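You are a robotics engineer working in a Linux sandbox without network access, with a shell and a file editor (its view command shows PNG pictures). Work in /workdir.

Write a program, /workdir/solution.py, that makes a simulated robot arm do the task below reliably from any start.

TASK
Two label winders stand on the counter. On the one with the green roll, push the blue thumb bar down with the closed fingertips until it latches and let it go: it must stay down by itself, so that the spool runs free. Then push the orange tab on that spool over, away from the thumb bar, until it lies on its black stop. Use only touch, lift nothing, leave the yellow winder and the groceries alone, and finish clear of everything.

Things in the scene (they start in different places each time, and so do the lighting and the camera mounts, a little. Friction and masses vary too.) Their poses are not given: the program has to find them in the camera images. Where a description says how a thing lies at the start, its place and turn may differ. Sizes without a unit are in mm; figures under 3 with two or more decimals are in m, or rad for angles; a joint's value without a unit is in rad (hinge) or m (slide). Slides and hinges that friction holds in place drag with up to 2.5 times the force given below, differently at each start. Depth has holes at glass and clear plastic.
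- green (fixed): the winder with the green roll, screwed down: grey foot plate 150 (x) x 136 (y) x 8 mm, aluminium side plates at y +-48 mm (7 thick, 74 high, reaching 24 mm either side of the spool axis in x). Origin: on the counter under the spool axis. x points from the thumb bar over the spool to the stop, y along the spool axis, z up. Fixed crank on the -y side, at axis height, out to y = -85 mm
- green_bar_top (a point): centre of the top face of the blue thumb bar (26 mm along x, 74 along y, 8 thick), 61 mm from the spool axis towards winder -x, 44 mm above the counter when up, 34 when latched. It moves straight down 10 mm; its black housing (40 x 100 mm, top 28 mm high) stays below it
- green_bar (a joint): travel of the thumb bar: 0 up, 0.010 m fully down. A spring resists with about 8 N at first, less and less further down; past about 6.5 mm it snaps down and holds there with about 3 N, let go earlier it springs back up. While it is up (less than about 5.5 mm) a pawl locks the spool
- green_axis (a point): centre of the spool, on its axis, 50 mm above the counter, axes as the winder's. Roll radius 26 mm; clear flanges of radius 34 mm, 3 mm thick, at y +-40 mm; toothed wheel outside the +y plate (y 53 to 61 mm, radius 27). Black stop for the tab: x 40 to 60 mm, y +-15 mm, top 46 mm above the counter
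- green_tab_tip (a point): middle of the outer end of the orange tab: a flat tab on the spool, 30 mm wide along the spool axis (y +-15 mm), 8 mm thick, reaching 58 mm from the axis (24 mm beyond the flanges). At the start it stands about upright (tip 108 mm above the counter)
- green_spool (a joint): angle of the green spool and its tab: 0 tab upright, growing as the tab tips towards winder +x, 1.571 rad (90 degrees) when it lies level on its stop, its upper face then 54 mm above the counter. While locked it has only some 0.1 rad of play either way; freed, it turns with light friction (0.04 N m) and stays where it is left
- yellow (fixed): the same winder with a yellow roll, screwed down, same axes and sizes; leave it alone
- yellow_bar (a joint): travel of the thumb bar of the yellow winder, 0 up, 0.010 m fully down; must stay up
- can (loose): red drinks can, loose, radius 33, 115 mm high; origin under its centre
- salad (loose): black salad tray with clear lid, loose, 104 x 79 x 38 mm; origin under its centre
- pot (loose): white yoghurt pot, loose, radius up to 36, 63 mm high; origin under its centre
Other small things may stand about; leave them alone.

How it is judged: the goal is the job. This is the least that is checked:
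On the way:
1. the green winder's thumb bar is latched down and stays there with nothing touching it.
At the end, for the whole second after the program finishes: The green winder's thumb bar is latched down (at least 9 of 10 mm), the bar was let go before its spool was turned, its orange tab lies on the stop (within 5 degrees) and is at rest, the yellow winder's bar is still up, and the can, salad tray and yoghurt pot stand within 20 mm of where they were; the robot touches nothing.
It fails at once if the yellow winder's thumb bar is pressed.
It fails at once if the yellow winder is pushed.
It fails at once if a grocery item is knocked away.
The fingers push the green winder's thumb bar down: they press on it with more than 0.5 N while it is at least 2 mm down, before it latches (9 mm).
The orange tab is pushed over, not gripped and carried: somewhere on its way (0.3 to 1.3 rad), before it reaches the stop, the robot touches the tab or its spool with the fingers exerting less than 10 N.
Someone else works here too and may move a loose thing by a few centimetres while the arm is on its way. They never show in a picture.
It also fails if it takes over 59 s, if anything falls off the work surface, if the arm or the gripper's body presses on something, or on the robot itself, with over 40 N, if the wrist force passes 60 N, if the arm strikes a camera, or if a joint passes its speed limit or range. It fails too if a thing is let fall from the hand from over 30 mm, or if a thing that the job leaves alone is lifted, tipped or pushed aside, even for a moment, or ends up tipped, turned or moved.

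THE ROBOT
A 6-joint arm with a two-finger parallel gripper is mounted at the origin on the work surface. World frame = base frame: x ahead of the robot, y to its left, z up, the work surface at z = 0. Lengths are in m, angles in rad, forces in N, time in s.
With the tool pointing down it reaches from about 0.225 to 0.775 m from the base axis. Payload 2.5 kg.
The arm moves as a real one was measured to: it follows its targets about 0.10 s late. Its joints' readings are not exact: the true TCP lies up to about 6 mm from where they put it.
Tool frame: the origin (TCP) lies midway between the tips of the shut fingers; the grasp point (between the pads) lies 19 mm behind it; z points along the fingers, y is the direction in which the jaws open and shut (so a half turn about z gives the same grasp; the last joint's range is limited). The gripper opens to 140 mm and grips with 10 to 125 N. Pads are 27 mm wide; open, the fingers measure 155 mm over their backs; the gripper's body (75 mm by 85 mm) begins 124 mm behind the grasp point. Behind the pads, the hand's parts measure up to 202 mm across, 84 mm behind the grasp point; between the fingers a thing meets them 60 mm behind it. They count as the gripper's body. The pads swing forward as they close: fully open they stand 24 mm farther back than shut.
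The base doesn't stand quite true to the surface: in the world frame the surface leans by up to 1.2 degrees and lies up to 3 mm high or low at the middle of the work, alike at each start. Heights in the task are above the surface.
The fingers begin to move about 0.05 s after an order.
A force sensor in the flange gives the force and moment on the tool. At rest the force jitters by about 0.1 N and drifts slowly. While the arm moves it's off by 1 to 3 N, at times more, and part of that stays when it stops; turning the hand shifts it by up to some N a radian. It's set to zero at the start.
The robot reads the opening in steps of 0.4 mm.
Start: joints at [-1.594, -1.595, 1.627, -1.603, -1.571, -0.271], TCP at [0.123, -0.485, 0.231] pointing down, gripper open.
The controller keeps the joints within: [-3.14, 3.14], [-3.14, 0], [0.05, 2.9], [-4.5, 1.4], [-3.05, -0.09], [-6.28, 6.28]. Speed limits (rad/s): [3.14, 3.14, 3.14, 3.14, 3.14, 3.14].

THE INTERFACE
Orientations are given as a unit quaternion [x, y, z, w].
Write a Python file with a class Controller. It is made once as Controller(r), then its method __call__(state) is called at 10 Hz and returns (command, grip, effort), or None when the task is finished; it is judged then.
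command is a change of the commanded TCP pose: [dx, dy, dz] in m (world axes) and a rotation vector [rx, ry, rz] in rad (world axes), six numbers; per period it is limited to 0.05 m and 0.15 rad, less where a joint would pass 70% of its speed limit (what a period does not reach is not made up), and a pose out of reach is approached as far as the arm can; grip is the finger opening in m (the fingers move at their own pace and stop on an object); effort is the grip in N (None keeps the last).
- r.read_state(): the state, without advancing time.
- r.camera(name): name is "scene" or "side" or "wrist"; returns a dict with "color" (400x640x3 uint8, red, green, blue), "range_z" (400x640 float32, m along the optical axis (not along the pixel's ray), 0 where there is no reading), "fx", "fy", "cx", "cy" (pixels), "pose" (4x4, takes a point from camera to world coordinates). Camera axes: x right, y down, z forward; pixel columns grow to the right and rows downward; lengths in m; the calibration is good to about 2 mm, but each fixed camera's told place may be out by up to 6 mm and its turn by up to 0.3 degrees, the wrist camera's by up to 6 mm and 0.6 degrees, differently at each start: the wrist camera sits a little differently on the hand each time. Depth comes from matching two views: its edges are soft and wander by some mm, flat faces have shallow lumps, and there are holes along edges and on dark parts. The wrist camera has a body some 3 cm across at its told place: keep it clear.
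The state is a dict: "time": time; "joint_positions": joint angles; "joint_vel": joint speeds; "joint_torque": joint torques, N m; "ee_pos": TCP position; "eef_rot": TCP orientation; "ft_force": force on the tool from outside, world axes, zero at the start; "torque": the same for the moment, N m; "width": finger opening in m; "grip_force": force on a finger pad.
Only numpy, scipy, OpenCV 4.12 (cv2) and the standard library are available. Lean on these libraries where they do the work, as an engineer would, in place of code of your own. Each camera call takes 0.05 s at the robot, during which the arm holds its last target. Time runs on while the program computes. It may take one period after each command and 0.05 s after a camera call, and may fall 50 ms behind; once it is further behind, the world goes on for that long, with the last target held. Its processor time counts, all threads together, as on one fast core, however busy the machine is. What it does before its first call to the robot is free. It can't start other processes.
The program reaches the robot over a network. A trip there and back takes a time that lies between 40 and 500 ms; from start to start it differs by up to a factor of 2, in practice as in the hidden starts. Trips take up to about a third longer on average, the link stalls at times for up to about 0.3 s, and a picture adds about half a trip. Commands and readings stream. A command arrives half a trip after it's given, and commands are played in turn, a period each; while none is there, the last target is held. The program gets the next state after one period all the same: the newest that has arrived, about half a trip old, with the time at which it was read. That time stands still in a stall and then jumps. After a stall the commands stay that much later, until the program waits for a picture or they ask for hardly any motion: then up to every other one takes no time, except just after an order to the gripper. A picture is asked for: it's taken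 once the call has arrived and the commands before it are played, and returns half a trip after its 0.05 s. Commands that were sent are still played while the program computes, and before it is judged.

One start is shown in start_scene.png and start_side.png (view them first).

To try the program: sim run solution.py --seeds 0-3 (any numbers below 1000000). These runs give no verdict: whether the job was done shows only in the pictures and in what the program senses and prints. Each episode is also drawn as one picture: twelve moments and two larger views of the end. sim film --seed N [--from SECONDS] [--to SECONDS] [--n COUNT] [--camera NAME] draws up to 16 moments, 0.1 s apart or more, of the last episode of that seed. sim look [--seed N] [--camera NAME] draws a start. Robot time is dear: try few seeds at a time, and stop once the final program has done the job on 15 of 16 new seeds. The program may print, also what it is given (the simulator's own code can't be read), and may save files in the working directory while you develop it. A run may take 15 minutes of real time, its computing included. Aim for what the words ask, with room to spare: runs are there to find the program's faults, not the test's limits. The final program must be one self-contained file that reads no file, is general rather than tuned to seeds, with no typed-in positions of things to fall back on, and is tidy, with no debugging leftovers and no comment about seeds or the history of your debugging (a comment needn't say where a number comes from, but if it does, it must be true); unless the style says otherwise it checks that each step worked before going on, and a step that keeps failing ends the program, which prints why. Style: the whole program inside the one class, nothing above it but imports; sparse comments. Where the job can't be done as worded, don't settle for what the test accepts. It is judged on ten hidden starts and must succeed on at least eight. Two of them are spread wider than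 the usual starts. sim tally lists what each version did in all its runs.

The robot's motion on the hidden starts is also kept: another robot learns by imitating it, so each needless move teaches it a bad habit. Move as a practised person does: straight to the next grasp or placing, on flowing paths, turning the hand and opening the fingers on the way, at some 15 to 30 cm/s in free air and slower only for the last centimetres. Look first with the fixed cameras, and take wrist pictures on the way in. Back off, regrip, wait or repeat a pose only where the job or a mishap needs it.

View /workdir/start_scene.png

View /workdir/start_side.png

```bash
cd /workdir; ls -la; sim --help; sim run --help; sim look --help; sim film --help; nproc; python3 -c "import numpy, scipy, cv2; print(numpy.__version__, scipy.__version__)"
```

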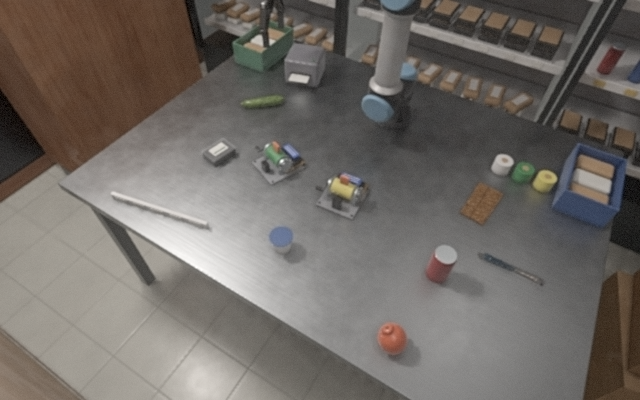

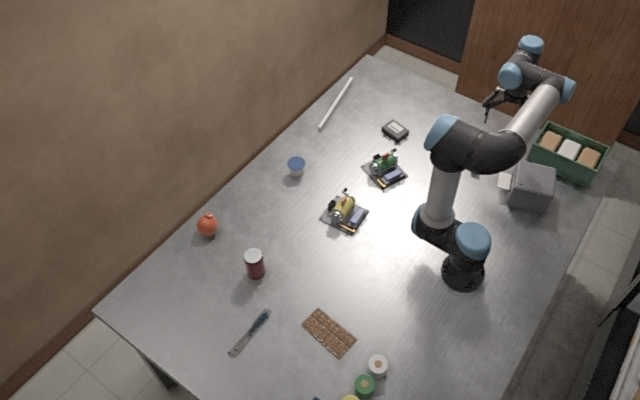

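```text
total 672
drwxr-xr-x  3 agent agent   4096 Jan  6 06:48 .
drwxr-xr-x 23 root  root    4096 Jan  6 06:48 ..
drwxr-xr-x  2 agent agent   4096 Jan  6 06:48 pics
-rw-r--r--  1 agent agent 347316 Jan  1  1970 start_scene.png
-rw-r--r--  1 agent agent 325813 Jan  1  1970 start_side.png
usage: sim [-h] {run,look,film,tally} ...

positional arguments:
  {run,look,film,tally}

options:
  -h, --help            show this help message and exit
usage: sim run [-h] [--seeds SEEDS] [--film] program

positional arguments:
  program

options:
  -h, --help     show this help message and exit
  --seeds SEEDS
  --film
usage: sim look [-h] [--seed SEED] [--camera CAMERA]

options:
  -h, --help       show this help message and exit
  --seed SEED
  --camera CAMERA
usage: sim film [-h] [--seed SEED] [--from START] [--to STOP] [--n N]
                [--camera CAMERA]

options:
  -h, --help       show this help message and exit
  --seed SEED
  --from START
  --to STOP
  --n N
  --camera CAMERA
4
2.3.5 1.16.1
```

```bash
cd /workdir; mkdir -p data; cat > cap.py <<'E'
import numpy as np, pickle, os, time
class Controller:
    def __init__(s,r):
        s.r=r
    def __call__(s,st):
        d={n:s.r.camera(n) for n in ("scene","side","wrist")}
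        d['st']=st
        k=len(os.listdir('/workdir/data'))
        pickle.dump(d,open(f'/workdir/data/s{k}.pkl','wb'))
        print(k,st, s.r.read_state()['time'])
        for n in ("scene","side","wrist"): print(n,{a:b for a,b in d[n].items() if a not in('color','range_z')})
        return None
E
sim run cap.py --seeds 0-3; ls data pics; sim look --seed 5; sim tally
```

```text
seed 0: ran (2.22 s)
  peaks (forces smoothed over 0.04 s; joint_speed as a share of its limit): {'wrist_N': 0.02, 'joint_speed': 0.0}
  printed:
    3 {'time': 0.0, 'joint_positions': array([-1.594308, -1.5945  ,  1.627212, -1.6035  , -1.5708  , -0.27132 ]), 'joint_vel': array([ 0.00108072, -0.00103343, -0.00287003, -0.00090302, -0.00276712,
           -0.0001377 ]), 'joint_torque': array([ 4.10236497e-01, -2.31595273e+01, -2.36815590e+01, -2.65740221e+00,
           -4.23531726e-03,  1.30104213e-02]), 'ee_pos': array([ 0.12263684, -0.48473141,  0.23119296]), 'eef_rot': array([ 7.89075354e-01, -6.14296416e-01, -3.95496014e-06, -2.25061715e-06]), 'ft_force': array([0., 0., 0.]), 'torque': array([-6.57360591e-05, -9.24927352e-04,  5.59498174e-04]), 'grip_force': 0.0, 'width': 0.13986} 0.8417
    scene {'fx': 403.55008627497983, 'fy': 403.55008627497983, 'cx': 321.2081378652301, 'cy': 194.33848220641775, 'pose': array([[-0.47419494,  0.68197222, -0.55682408,  1.28867875],
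           [ 0.88040808,  0.36403226, -0.30391138,  0.41012633],
           [-0.00455719, -0.63434565, -0.77303611,  1.08637443],
           [ 0.        ,  0.        ,  0.        ,  1.        ]])}
    side {'fx': 540.2721033891497, 'fy': 540.2721033891497, 'cx': 332.0234764761264, 'cy': 185.40745793141429, 'pose': array([[-0.79338897, -0.47820319,  0.37663729, -0.18269676],
           [-0.60815564,  0.59619015, -0.52412214,  1.06126077],
           [ 0.02608944, -0.64488682, -0.76383266,  1.62809143],
           [ 0.        ,  0.        ,  0.        ,  1.        ]])}
    wrist {'fx': 376.1615298453554, 'fy': 376.1615298453554, 'cx': 322.8605324625683, 'cy': 203.25047541904735, 'pose': array([[-9.69694096e-01, -2.36462611e-01, -6.14718898e-02,
             1.48815773e-01],
           [-2.44322219e-01,  9.38381579e-01,  2.44431311e-01,
            -5.65211377e-01],
           [-1.14776902e-04,  2.52042547e-01, -9.67716147e-01,
             4.55543308e-01],
           [ 0.00000000e+00,  0.00000000e+00,  0.00000000e+00,
             1.00000000e+00]])}
seed 1: ran (2.27 s)
  peaks (forces smoothed over 0.04 s; joint_speed as a share of its limit): {'wrist_N': 0.02, 'joint_speed': 0.0}
  printed:
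    0 {'time': 0.0, 'joint_positions': array([-1.594296, -1.5945  ,  1.6272  , -1.603512, -1.5708  , -0.271296]), 'joint_vel': array([-7.29352281e-04,  2.42539240e-04, -2.48397507e-03,  7.74211130e-05,
            2.26973613e-03,  2.14619463e-03]), 'joint_torque': array([  0.41726006, -23.20199877, -23.6655288 ,  -2.65259227,
             0.03155521,   0.03021623]), 'ee_pos': array([ 0.12264245, -0.48473834,  0.23120006]), 'eef_rot': array([ 7.89071668e-01, -6.14301150e-01,  3.19208318e-06,  7.38891423e-06]), 'ft_force': array([0., 0., 0.]), 'torque': array([0.01072043, 0.00714654, 0.00403958]), 'grip_force': 0.0, 'width': 0.13986} 0.8667
    scene {'fx': 403.55008627497983, 'fy': 403.55008627497983, 'cx': 321.2081378652301, 'cy': 194.33848220641775, 'pose': array([[-0.44378554,  0.6910602 , -0.57051748,  1.29126883],
           [ 0.89611184,  0.3378437 , -0.28782842,  0.38808251],
           [-0.00616103, -0.63898157, -0.76919737,  1.04834389],
           [ 0.        ,  0.        ,  0.        ,  1.        ]])}
    side {'fx': 540.2721033891497, 'fy': 540.2721033891497, 'cx': 332.0234764761264, 'cy': 185.40745793141429, 'pose': array([[-8.13899941e-01, -4.44692320e-01,  3.73919278e-01,
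            -1.83053944e-01],
           [-5.81004986e-01,  6.22610462e-01, -5.24203604e-01,
             1.07582553e+00],
           [ 3.03262889e-04, -6.43898248e-01, -7.65111074e-01,
             1.64227362e+00],
           [ 0.00000000e+00,  0.00000000e+00,  0.00000000e+00,
             1.00000000e+00]])}
    wrist {'fx': 376.1615298453554, 'fy': 376.1615298453554, 'cx': 322.8605324625683, 'cy': 203.25047541904735, 'pose': array([[-9.69694054e-01, -2.36462779e-01, -6.14719056e-02,
             1.48812909e-01],
           [-2.44322385e-01,  9.38381551e-01,  2.44431252e-01,
            -5.65211813e-01],
           [-1.14791006e-04,  2.52042494e-01, -9.67716161e-01,
             4.55548949e-01],
           [ 0.00000000e+00,  0.00000000e+00,  0.00000000e+00,
             1.00000000e+00]])}
seed 2: ran (2.2 s)
  peaks (forces smoothed over 0.04 s; joint_speed as a share of its limit): {'wrist_N': 0.02, 'joint_speed': 0.0}
  printed:
    1 {'time': 0.0, 'joint_positions': array([-1.594284, -1.5945  ,  1.627212, -1.6035  , -1.570812, -0.271284]), 'joint_vel': array([-0.00105576, -0.0013917 ,  0.00141572,  0.00113076,  0.00100143,
           -0.00206236]), 'joint_torque': array([ 4.10352849e-01, -2.32305486e+01, -2.36828247e+01, -2.65804788e+00,
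           -1.29643525e-03, -2.32755430e-02]), 'ee_pos': array([ 0.12264434, -0.48472837,  0.23119296]), 'eef_rot': array([ 7.89071668e-01, -6.14301150e-01, -8.77471486e-06,  1.32310125e-06]), 'ft_force': array([0., 0., 0.]), 'torque': array([-0.00016457,  0.00155744,  0.00117446]), 'grip_force': 0.0, 'width': 0.13986} 0.8333
    scene {'fx': 403.55008627497983, 'fy': 403.55008627497983, 'cx': 321.2081378652301, 'cy': 194.33848220641775, 'pose': array([[-0.46856568,  0.68516109, -0.55767417,  1.30791079],
           [ 0.88303827,  0.34448032, -0.31871104,  0.41604688],
           [-0.02626063, -0.64178469, -0.76643512,  1.07194152],
           [ 0.        ,  0.        ,  0.        ,  1.        ]])}
    side {'fx': 540.2721033891497, 'fy': 540.2721033891497, 'cx': 332.0234764761264, 'cy': 185.40745793141429, 'pose': array([[-0.79716408, -0.46775716,  0.38174948, -0.18666483],
           [-0.6035726 ,  0.60153125, -0.52331661,  1.0801152 ],
           [ 0.01515085, -0.64758273, -0.76184451,  1.663982  ],
           [ 0.        ,  0.        ,  0.        ,  1.        ]])}
    wrist {'fx': 376.1615298453554, 'fy': 376.1615298453554, 'cx': 322.8605324625683, 'cy': 203.25047541904735, 'pose': array([[-9.69694057e-01, -2.36462799e-01, -6.14717904e-02,
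             1.48804324e-01],
           [-2.44322375e-01,  9.38381497e-01,  2.44431467e-01,
            -5.65207964e-01],
           [-1.14958169e-04,  2.52042675e-01, -9.67716114e-01,
             4.55557245e-01],
           [ 0.00000000e+00,  0.00000000e+00,  0.00000000e+00,
             1.00000000e+00]])}
seed 3: ran (2.3 s, 0.05 s of it while the program computed)
  peaks (forces smoothed over 0.04 s; joint_speed as a share of its limit): {'wrist_N': 0.02, 'joint_speed': 0.0}
  printed:
    2 {'time': 0.0, 'joint_positions': array([-1.594296, -1.5945  ,  1.6272  , -1.6035  , -1.570788, -0.271296]), 'joint_vel': array([-1.48682877e-03,  1.08893893e-03,  3.76629897e-05,  1.65180477e-03,
           -1.10168503e-03, -1.44768162e-03]), 'joint_torque': array([ 3.83244748e-01, -2.32785150e+01, -2.36901214e+01, -2.62171117e+00,
            1.39873536e-02, -4.58970173e-03]), 'ee_pos': array([ 0.12264668, -0.48473431,  0.23119886]), 'eef_rot': array([ 7.89071668e-01, -6.14301150e-01,  4.43827136e-06, -1.00435778e-06]), 'ft_force': array([0., 0., 0.]), 'torque': array([-0.0084396 ,  0.00132187,  0.00643372]), 'grip_force': 0.0, 'width': 0.13986} 0.9167
    scene {'fx': 403.55008627497983, 'fy': 403.55008627497983, 'cx': 321.2081378652301, 'cy': 194.33848220641775, 'pose': array([[-0.46481315,  0.68680101, -0.55879613,  1.30714209],
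           [ 0.8852252 ,  0.34762334, -0.30908634,  0.40062931],
           [-0.01803024, -0.63832781, -0.76955345,  1.07347498],
           [ 0.        ,  0.        ,  0.        ,  1.        ]])}
    side {'fx': 540.2721033891497, 'fy': 540.2721033891497, 'cx': 332.0234764761264, 'cy': 185.40745793141429, 'pose': array([[-0.80193202, -0.46014053,  0.38101934, -0.20314737],
           [-0.59698082,  0.59289459, -0.54045342,  1.08512424],
           [ 0.02278022, -0.66086814, -0.75015623,  1.62850235],
           [ 0.        ,  0.        ,  0.        ,  1.        ]])}
    wrist {'fx': 376.1615298453554, 'fy': 376.1615298453554, 'cx': 322.8605324625683, 'cy': 203.25047541904735, 'pose': array([[-9.69694118e-01, -2.36462559e-01, -6.14717445e-02,
             1.48811959e-01],
           [-2.44322131e-01,  9.38381569e-01,  2.44431436e-01,
            -5.65209302e-01],
           [-1.14930825e-04,  2.52042634e-01, -9.67716124e-01,
             4.55546414e-01],
           [ 0.00000000e+00,  0.00000000e+00,  0.00000000e+00,
             1.00000000e+00]])}
4 run
data:
s0.pkl
s1.pkl
s2.pkl
s3.pkl

pics:
picture: /workdir/pics/look_1.png
version 1, cap.py: 4 runs, on seeds 0-3; peak wrist force 0 N, highest fall 0 mm, largest shift of a thing to be left alone 0 mm
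The program as it stands hasn't run.
```

View /workdir/pics/look_1.png

```bash
cd /workdir; cat > v.py <<'E'
import pickle,numpy as np,cv2
rows=[]
for k in range(4):
    d=pickle.load(open(f'data/s{k}.pkl','rb'))
    rows.append(np.hstack([d[n]['color'][...,::-1] for n in('scene','side','wrist')]))
cv2.imwrite('pics/all.png',np.vstack(rows))
E
python3 v.py
```

View /workdir/pics/all.png

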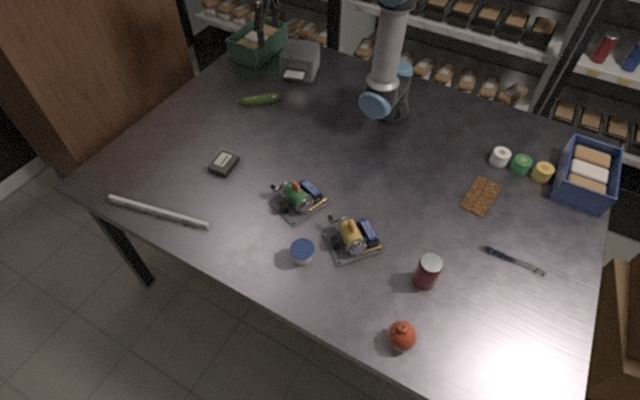

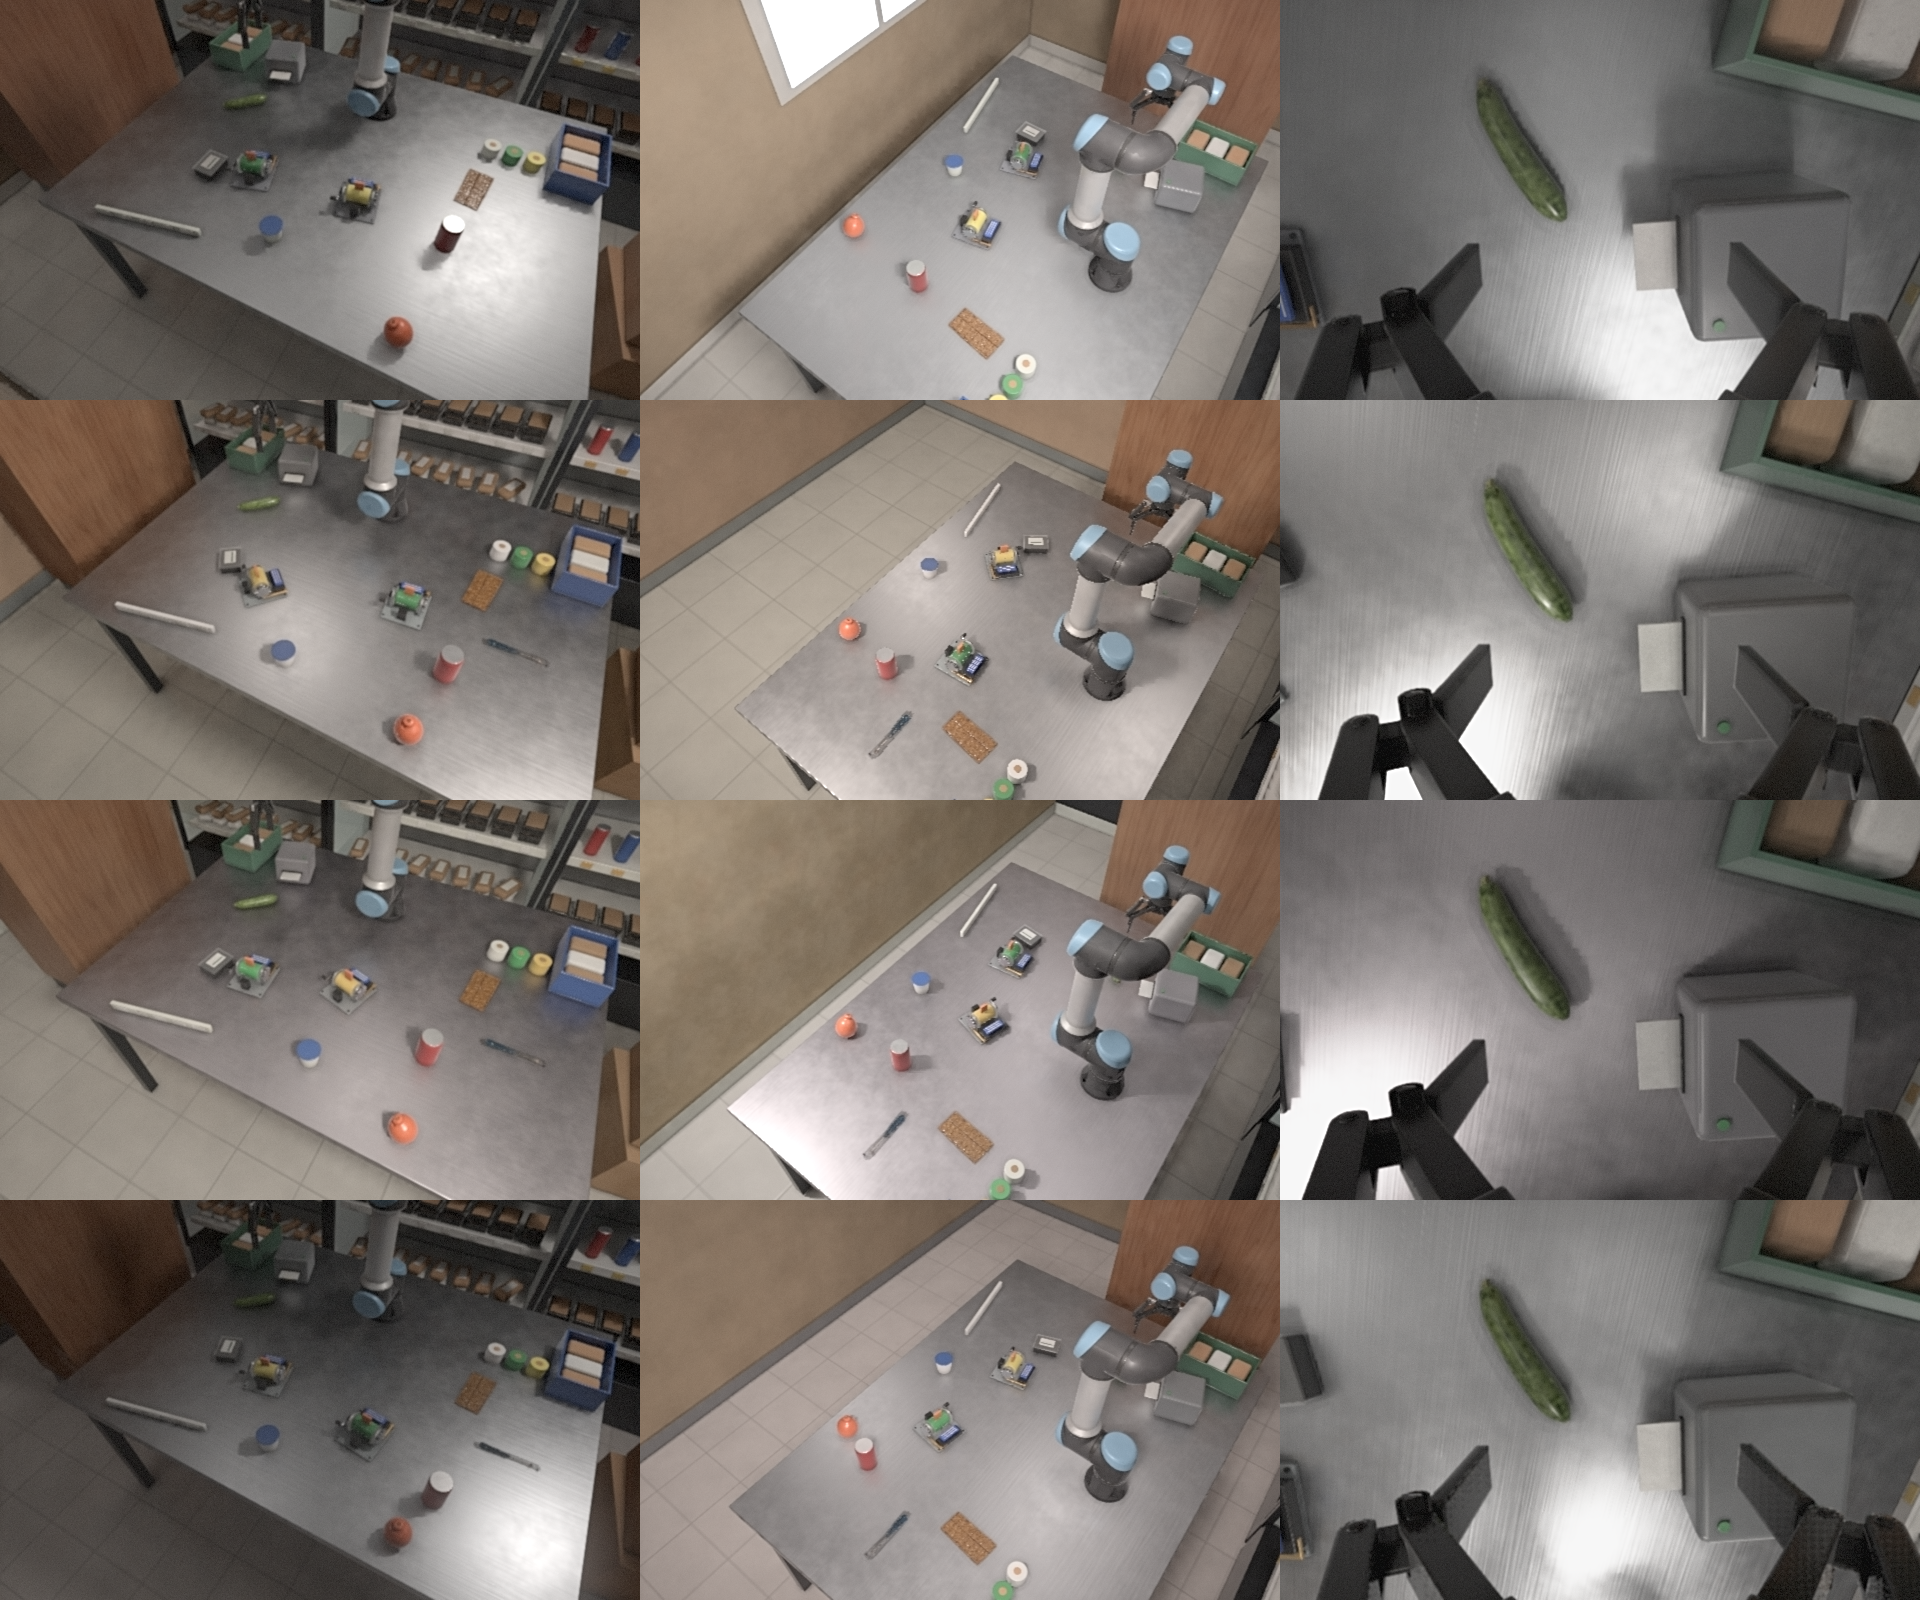

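```bash
cd /workdir; cat > v.py <<'E'
import pickle,numpy as np,cv2
def cloud(c):
    z=c['range_z'];v,u=np.mgrid[:400,:640]
    p=np.stack([(u-c['cx'])/c['fx']*z,(v-c['cy'])/c['fy']*z,z],-1)
    return p@c['pose'][:3,:3].T+c['pose'][:3,3]
if __name__=='__main__':
  rows=[]
  for k in range(4):
    d=pickle.load(open(f'data/s{k}.pkl','rb'))
    row=[]
    for n in('scene','side'):
        c=d[n];P=cloud(c)
        q=np.linalg.inv(c['pose'])@[.48,-.06,.03,1];u=int(q[0]/q[2]*c['fx']+c['cx']);v=int(q[1]/q[2]*c['fy']+c['cy'])
        h=cv2.applyColorMap(np.clip((P[...,2]+.02)/.14*255,0,255).astype(np.uint8),cv2.COLORMAP_TURBO);h[c['range_z']==0]=0
        sl=np.s_[v-70:v+70,u-100:u+100] if n=='scene' else np.s_[v-70:v+70,u-65:u+65]
        row+=[cv2.resize(c['color'][sl][...,::-1],None,fx=3,fy=3,interpolation=cv2.INTER_NEAREST),cv2.resize(h[sl],None,fx=3,fy=3,interpolation=cv2.INTER_NEAREST)]
    rows.append(np.hstack(row))
  cv2.imwrite('pics/all.png',np.vstack(rows))
E
python3 v.py
```

View /workdir/pics/all.png

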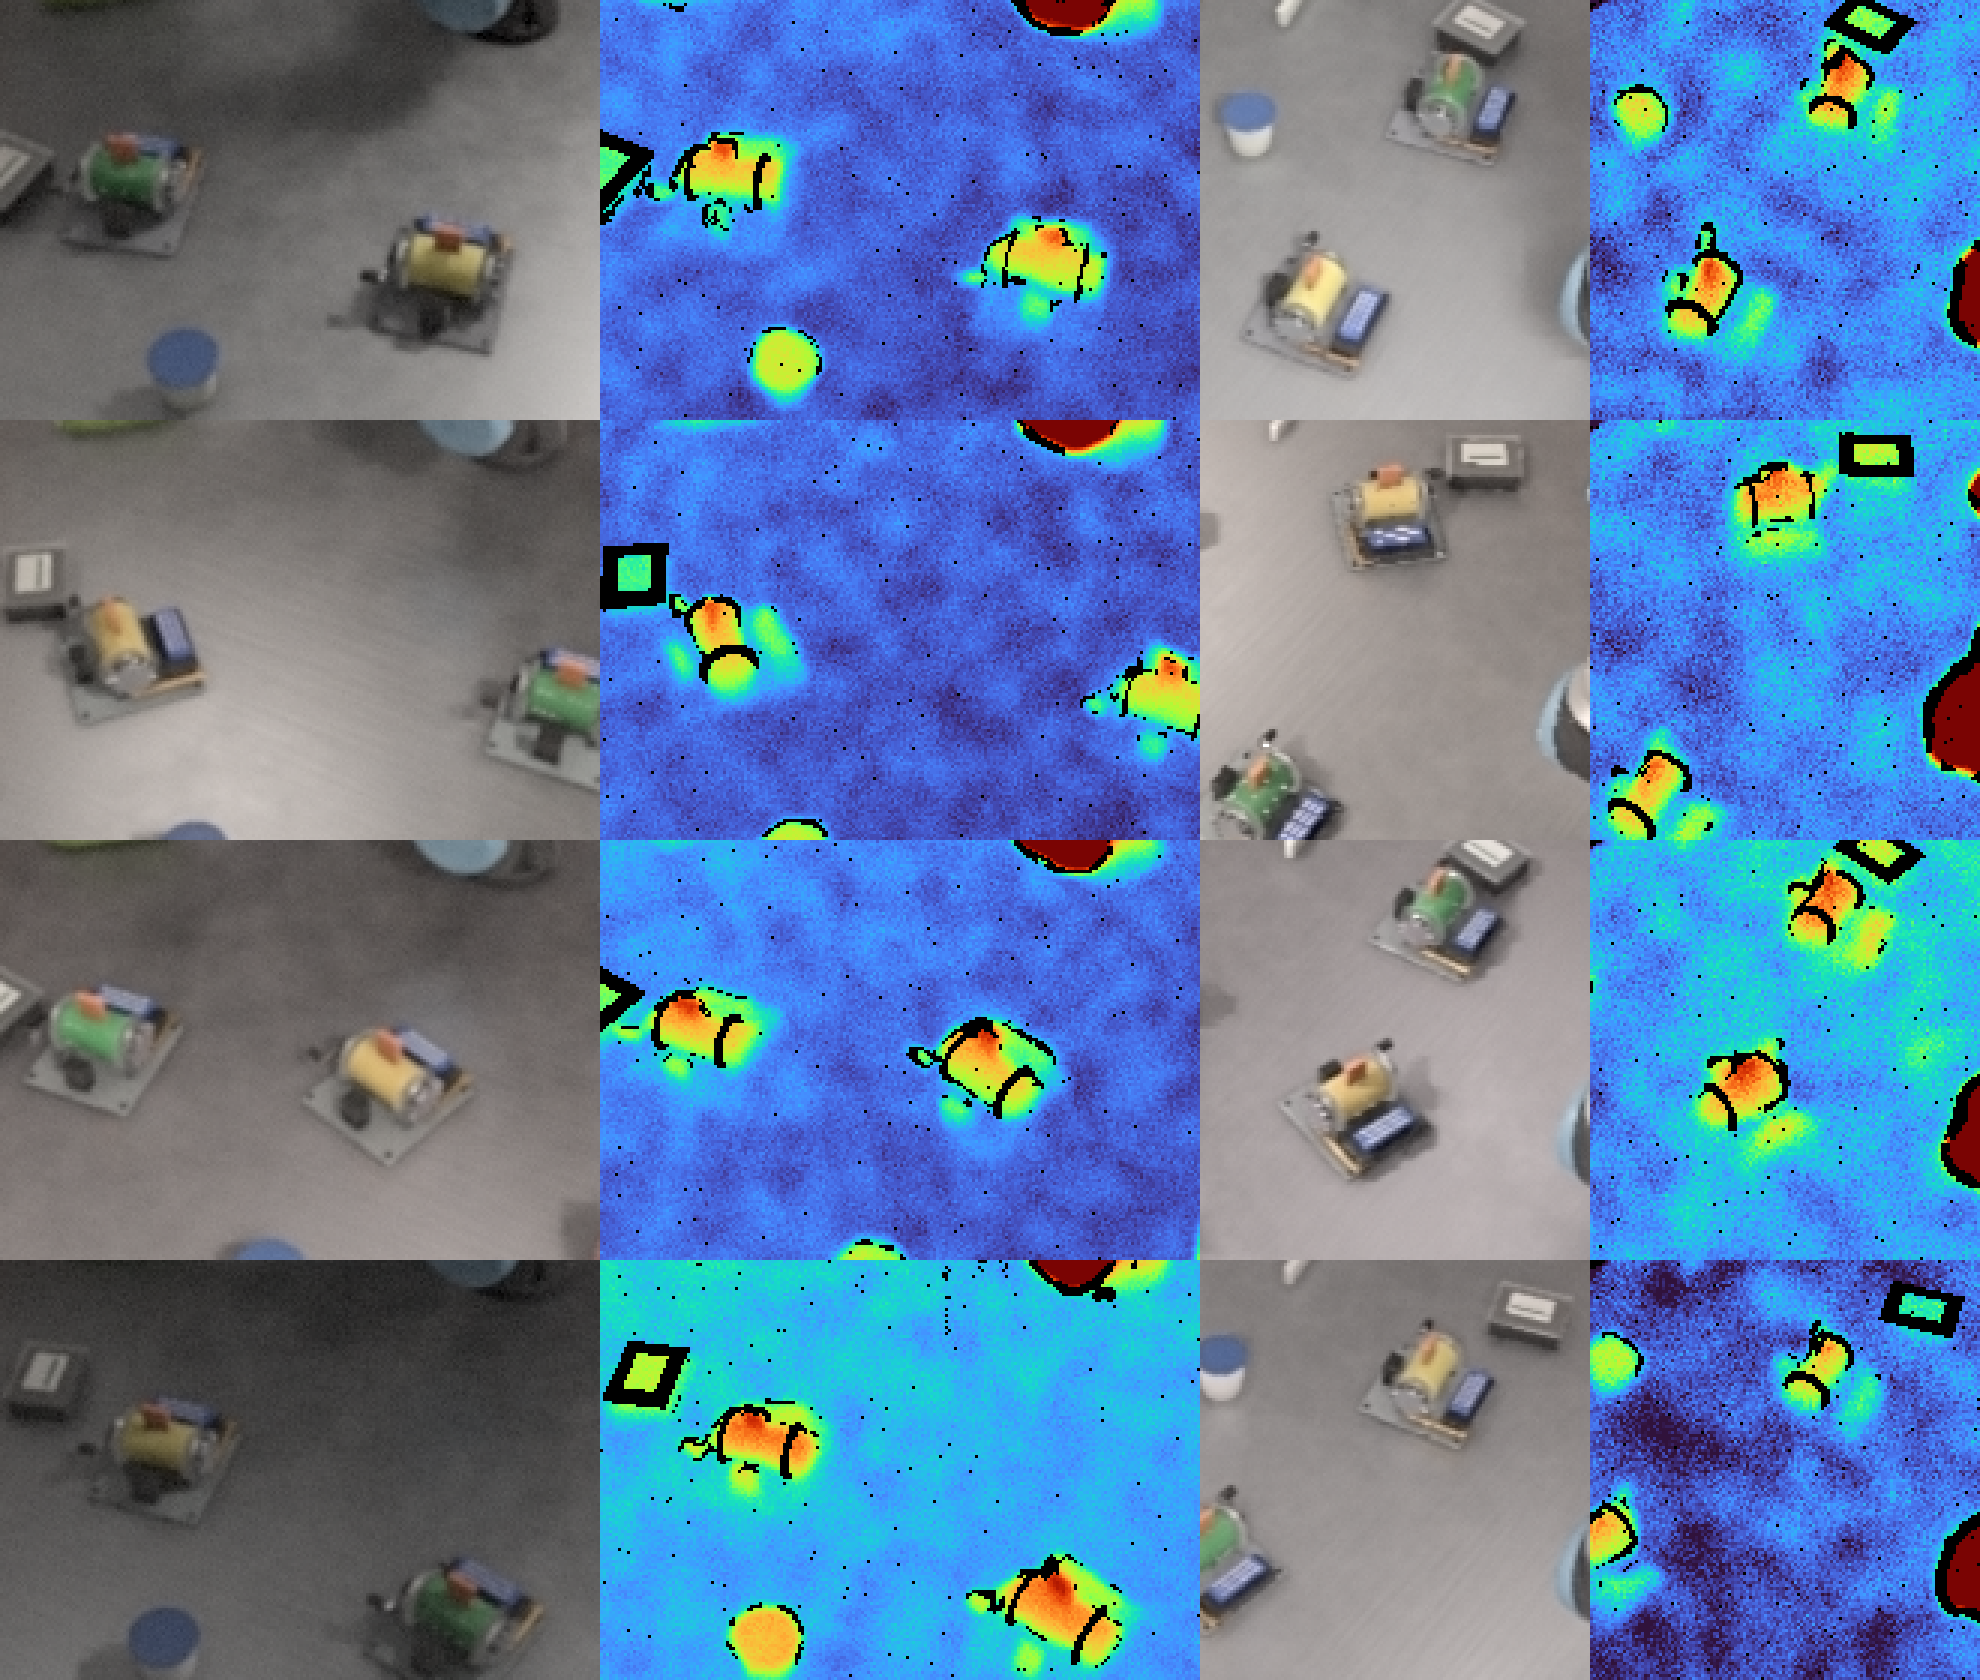

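```bash
cd /workdir; cat > v2.py <<'E'
import pickle,numpy as np,cv2,time
from v import cloud
def classes(img):
    hsv=cv2.cvtColor(img.astype(np.float32)/255,cv2.COLOR_RGB2HSV);h,s,v=cv2.split(hsv)
    return (h>85)&(h<165)&(s>.2),((h<28)|(h>355))&(s>.38),(h>205)&(h<255)&(s>.22)
rows=[]
for k in range(4):
    d=pickle.load(open(f'data/s{k}.pkl','rb'));row=[]
    for n in('scene','side'):
        c=d[n];P=cloud(c)
        g,o,b=classes(c['color'])
        im=c['color'][...,::-1]//2
        im[g]=(0,255,0);im[o]=(0,128,255);im[b]=(255,0,0)
        row.append(cv2.resize(im[80:330,180:560],None,fx=2,fy=2,interpolation=0))
        p=P[::4,::4].reshape(-1,3);p=p[(abs(p[:,2])<.03)&(np.hypot(p[:,0],p[:,1])<.8)]
        A=np.c_[p[:,:2],np.ones(len(p))];m=np.ones(len(p),bool)
        for t in(.015,.008,.008):
            w=np.linalg.lstsq(A[m],p[m,2],rcond=None)[0];m=abs(A@w-p[:,2])<t
        print(k,n,w.round(4),round(w@[.5,0,1],4),np.std((A@w-p[:,2])[m]))
    rows.append(np.hstack(row))
cv2.imwrite('pics/all.png',np.vstack(rows))
E
python3 v2.py
```

View /workdir/pics/all.png

```text
0 scene [-0.0034 -0.0128 -0.0035] -0.0052 0.003471718010476279
0 side [-0.0084 -0.017   0.0064] 0.0021 0.004161351278437632
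1 scene [-0.0041 -0.0104 -0.0037] -0.0058 0.003408734295540409
1 side [ 0.0007 -0.0152  0.0055] 0.0059 0.004114102844400473
2 scene [-0.0034 -0.018  -0.0008] -0.0025 0.0034841360547181875
2 side [-0.0049 -0.0206  0.0137] 0.0112 0.004107077697058882
3 scene [-0.0085 -0.0125  0.0165] 0.0123 0.003449459898832867
3 side [-0.0079 -0.016  -0.0026] -0.0065 0.0041303726906919405
```

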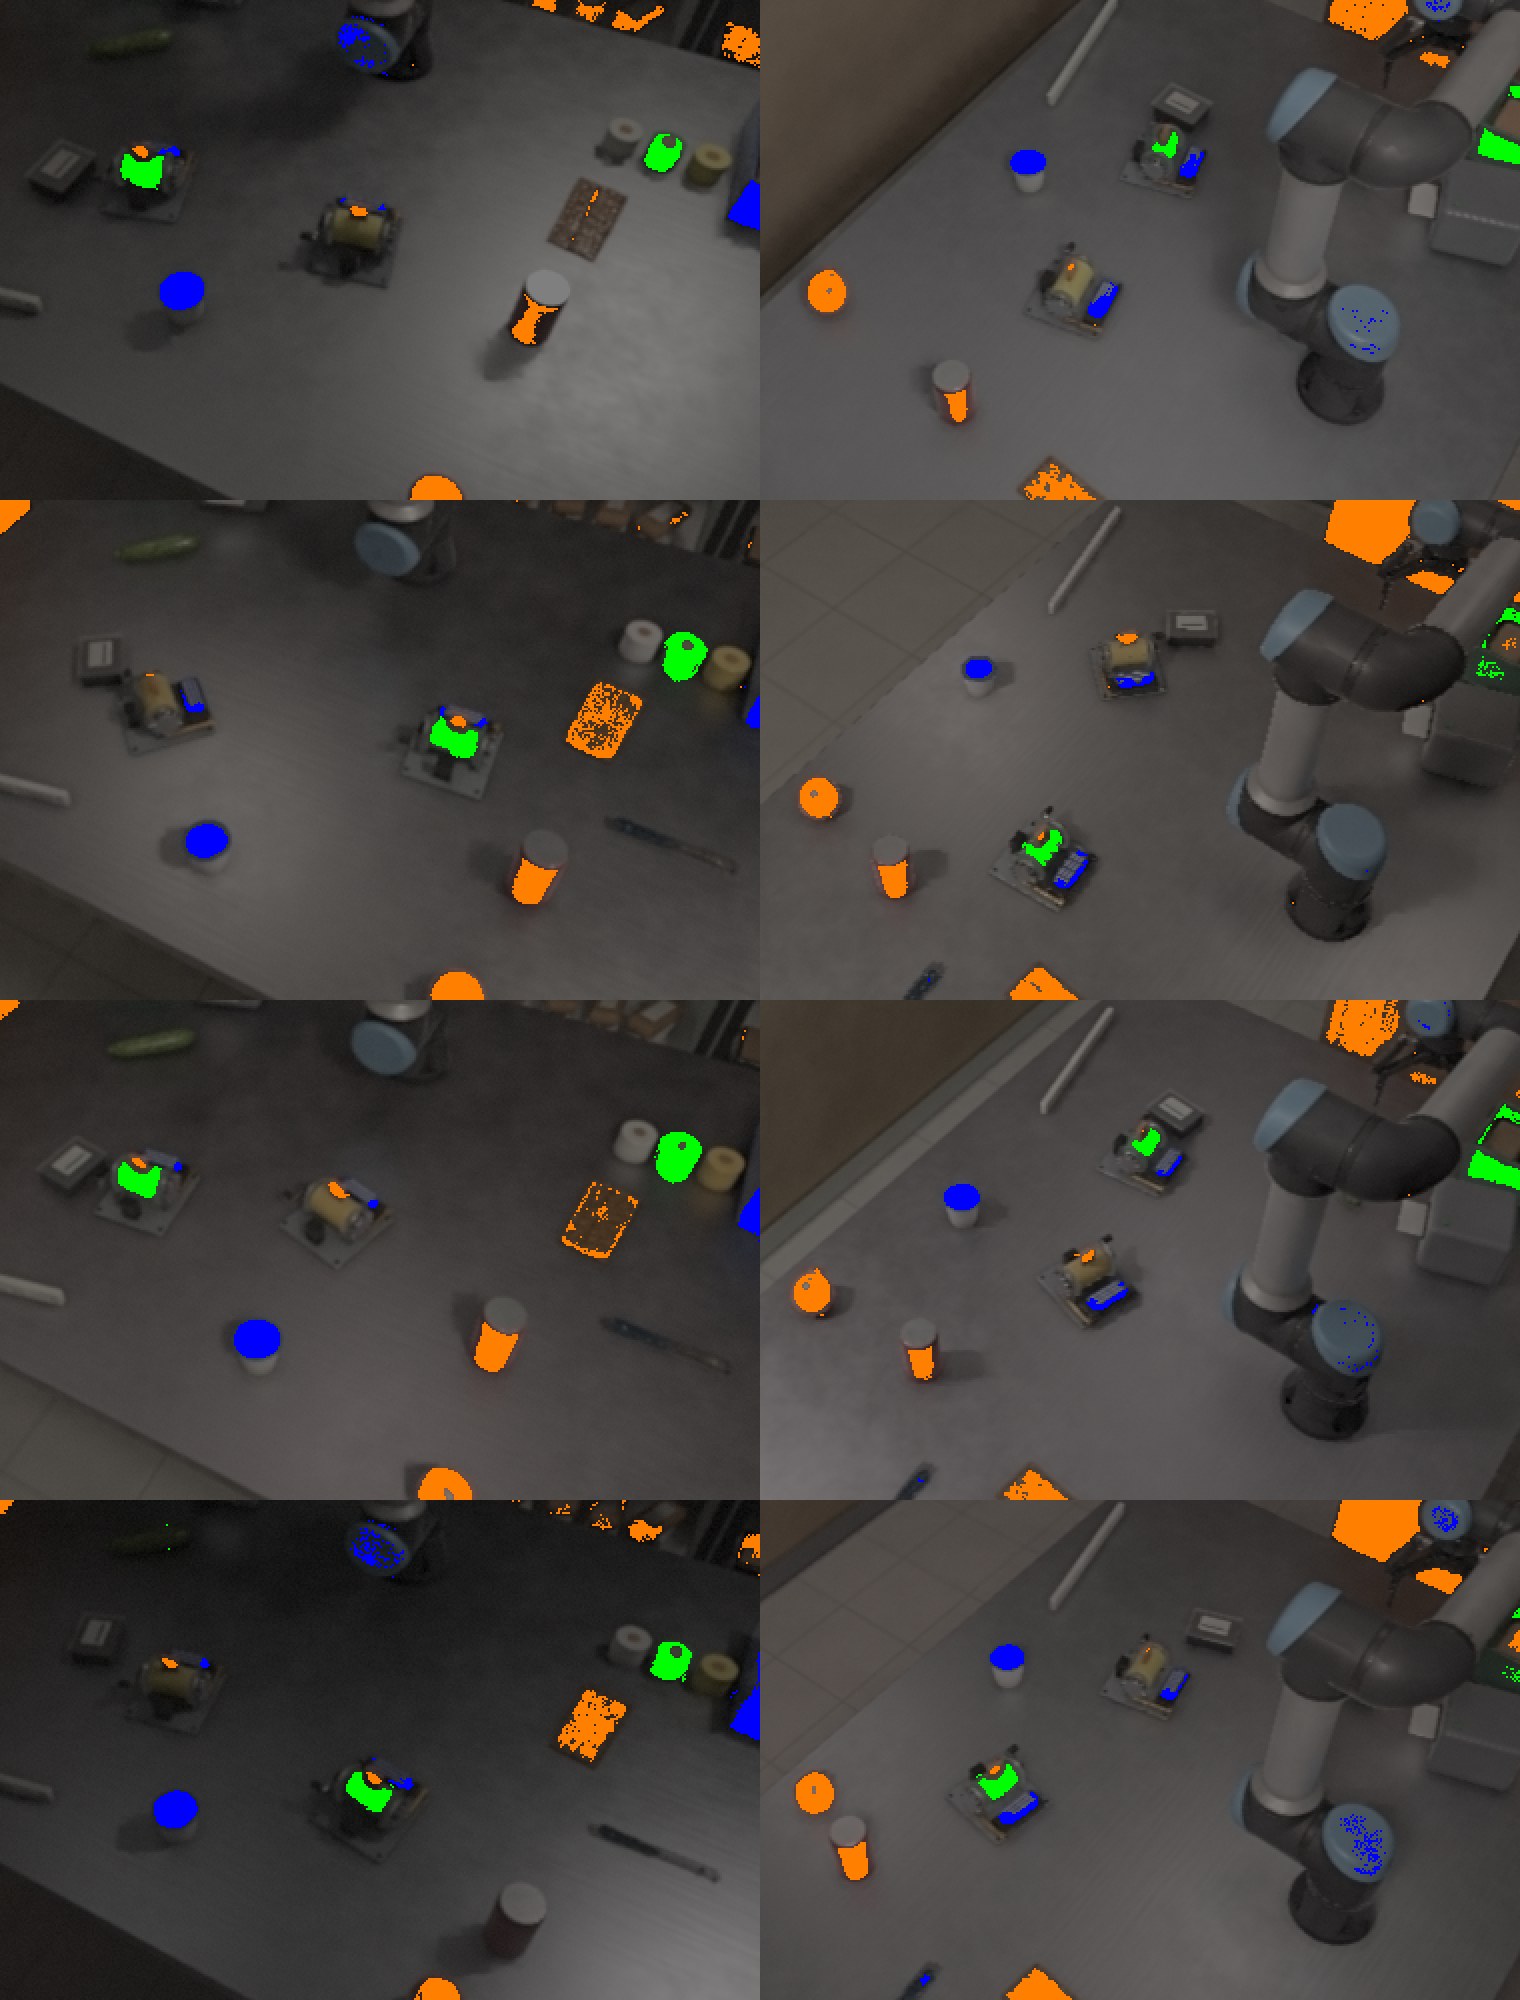

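```bash
cd /workdir; cat > probe.py <<'E'
import cv2, pickle
import numpy as np
from scipy.optimize import least_squares
from scipy.spatial.transform import Rotation

class Controller:
    PARTS = {"roll": ([0, 0, .066], [.018, .038, .010]),
             "tab": ([0, 0, .092], [.004, .015, .016]),
             "bar": ([-.061, 0, .040], [.013, .037, .004])}
    def __init__(self, r):
        self.r = r; self.steps=None; self.log=[]; self.pics=[]
    def __call__(self, state):
        self.state = state
        if self.steps is None:
            self.pos=np.array(state['ee_pos']); self.rot=Rotation.from_quat(state['eef_rot']); self.steps=self.job()
        c=next(self.steps,None)
        self.log.append((state,self.pos.copy()))
        if c is None:
            pickle.dump((self.log,self.pics),open('/workdir/data/p_%d.pkl'%int(self.tag),'wb'))
            return None
        return c,0.0,10.
    def view(self,name):
        cam=self.r.camera(name); self.pics.append((name,cam))
        z=cam['range_z']; v,u=np.indices(z.shape,dtype=np.float32)
        pose=cam['pose'].astype(np.float32); eye=pose[:3,3]
        rays=np.dstack([(u-cam['cx'])/cam['fx'],(v-cam['cy'])/cam['fy'],np.ones_like(z)]).astype(np.float32)@pose[:3,:3].T
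        pts=eye+rays*z[...,None]
        p=pts[::5,::5].reshape(-1,3); col=cam['color'][::5,::5].reshape(-1,3)
        near=(abs(p[:,2])<.035)&(np.hypot(p[:,0],p[:,1])<.8)
        p,col=p[near],col[near]
        A=np.c_[p[:,:2],np.ones(len(p))];m=np.ones(len(p),bool)
        for t in(.015,.008,.006):
            w=np.linalg.lstsq(A[m],p[m,2],rcond=None)[0];m=abs(A@w-p[:,2])<t
        grey=np.median(col[m],0)
        h,s,val=cv2.split(cv2.cvtColor(cam['color']*(grey.mean()/grey/255).astype(np.float32),cv2.COLOR_RGB2HSV))
        hgt=pts[...,2]-pts[...,:2]@w[:2]-w[2]
        ok=(z>0)&(hgt>.02)&(hgt<.13)
        masks=dict(roll=(h>85)&(h<165)&(s>.2),tab=((h<28)|(h>355))&(s>.3),bar=(h>205)&(h<255)&(s>.17))
        k=eye[2]/(eye[2]-w@[.5,0,1])
        q=np.dstack([eye[:2]+(pts[...,:2]-eye[:2])*k,hgt])
        return {n:q[mm&ok] for n,mm in masks.items()}
    def misfit(self,pose,pts):
        c,s=np.cos(pose[2]),np.sin(pose[2]);out={}
        for n,p in pts.items():
            q=(p-[pose[0],pose[1],0])@np.array([[c,-s,0],[s,c,0],[0,0,1]])
            ce,ha=self.PARTS[n]
            out[n]=np.linalg.norm(np.maximum(abs(q-ce)-ha,0),axis=1)
        return out
    def coarse(self,views):
        pts={n:np.vstack([v[n] for v in views]) for n in self.PARTS}
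        g=pts['roll'];g=g[(g[:,2]>.045)&(g[:,2]<.09)&(np.hypot(g[:,0],g[:,1])<.9)]
        best=(0,None)
        from scipy.spatial import cKDTree
        for _ in range(6):
            if len(g)<15:break
            t=cKDTree(g[:,:2]);sub=g[::max(1,len(g)//100),:2];c=sub[np.argmax(t.query_ball_point(sub,.04,return_length=True))]
            d=np.linalg.norm(g[:,:2]-c,axis=1);c=g[d<.06,:2].mean(0);g=g[d>.07]
            loc={n:p[np.linalg.norm(p[:,:2]-c,axis=1)<rad] for (n,p),rad in zip(pts.items(),(.06,.04,.1))}
            if min(map(len,loc.values()))<2:continue
            res=lambda x:np.concatenate([d/np.sqrt(len(d)) for d in self.misfit(x,loc).values()])
            cost=lambda x:sum(np.minimum(d,.02).mean() for d in self.misfit(x,loc).values())
            x0=min(([*c,a] for a in np.linspace(-np.pi,np.pi,24,endpoint=False)),key=cost)
            x=least_squares(res,x0,x_scale=[.01,.01,.2],max_nfev=15).x
            n=[int((d<.008).sum()) for d in self.misfit(x,loc).values()]
            print(c.round(3),x.round(3),n,[len(p) for p in loc.values()])
            if np.prod(n)>best[0]:best=(np.prod(n),x)
        return best[1]
    def go(self,p,rot=None,T=1.):
        p0,r0=self.pos.copy(),self.rot; rv=((rot or r0)*r0.inv()).as_rotvec(); n=max(1,int(T*10));pr=0
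        for i in range(1,n+1):
            s=.5-.5*np.cos(np.pi*i/n); q=p0+(p-p0)*s; c=np.r_[q-self.pos,rv*(s-pr)];pr=s;self.pos=q
            yield c
        self.rot=rot or r0
    def job(self):
        x=self.coarse([self.view('scene'),self.view('side')]); self.tag=x[0]*1000
        ex=np.array([np.cos(x[2]),np.sin(x[2]),0]);o=np.r_[x[:2],0]
        rot=Rotation.from_euler('xz',[np.pi,x[2]])
        yield from self.go(o-.075*ex+[0,0,.16],rot,3.5)
        self.view('wrist')
        yield from self.go(o-.061*ex+[0,0,.06],rot,1.2)
        for i in range(6): yield np.zeros(6)
        f0=self.state['ft_force'][2];peak=0;low=False
        for i in range(80):
            f=self.state['ft_force'][2]-f0;peak=max(peak,f)
            if peak>4 and f<1.5: low=True
            if f>14 or (low and f>4):break
            d=.0003 if peak>4 else .0006
            self.pos[2]-=d; yield np.array([0,0,-d,0,0,0])
        for i in range(5): yield np.zeros(6)
        yield from self.go(o-.061*ex+[0,0,.092],rot,1.)
        self.view('wrist')
        yield from self.go(o+.03*ex+[0,0,.092],rot,0.1) if False else ()
E
python3 - <<'E'
import pickle,time,probe
for k in range(4):
    d=pickle.load(open(f'data/s{k}.pkl','rb'))
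    class R: camera=staticmethod(lambda n:d[n])
    c=probe.Controller(R);t=time.time();v=[c.view('scene'),c.view('side')];t1=time.time();print(c.coarse(v),t1-t,time.time()-t1)
    for i in v: print('  single',c.coarse([i]))
E
```

```text
[ 0.541 -0.254] [ 0.535 -0.264  0.163] [232, 28, 116] [346, 31, 184]
[ 0.53529773 -0.2644133   0.16279063] 0.4698216915130615 0.03459477424621582
[ 0.55  -0.251] [ 0.537 -0.258  0.162] [188, 25, 57] [260, 30, 60]
  single [ 0.53683056 -0.2580965   0.1618468 ]
  single None
[0.464 0.251] [0.458 0.251 0.098] [377, 32, 189] [436, 37, 248]
[0.45811645 0.2507952  0.09797561] 0.400745153427124 0.03627419471740723
[0.467 0.252] [0.454 0.249 0.089] [254, 30, 45] [289, 32, 52]
  single [0.45404053 0.24902109 0.08948214]
[0.456 0.25 ] [0.466 0.251 0.098] [112, 5, 147] [147, 5, 193]
  single [0.46634838 0.25089188 0.09790158]
[ 0.584 -0.282] [ 0.577 -0.286  0.069] [273, 15, 156] [344, 16, 212]
[ 0.57748182 -0.2863544   0.06865744] 0.27610325813293457 0.032360076904296875
[ 0.591 -0.277] [ 0.578 -0.275  0.099] [189, 15, 76] [238, 16, 85]
  single [ 0.577876   -0.27515802  0.09901642]
  single None
[0.593 0.188] [ 0.592  0.189 -0.092] [368, 33, 226] [446, 38, 272]
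[ 0.59152163  0.18905153 -0.0924422 ] 0.2184772491455078 0.048012495040893555
[0.605 0.184] [ 0.592  0.188 -0.077] [249, 29, 108] [262, 31, 120]
  single [ 0.59182917  0.18840916 -0.07654379]
[0.576 0.195] [ 0.594  0.192 -0.013] [106, 4, 114] [184, 7, 151]
  single [ 0.59407861  0.1924737  -0.01287708]
```

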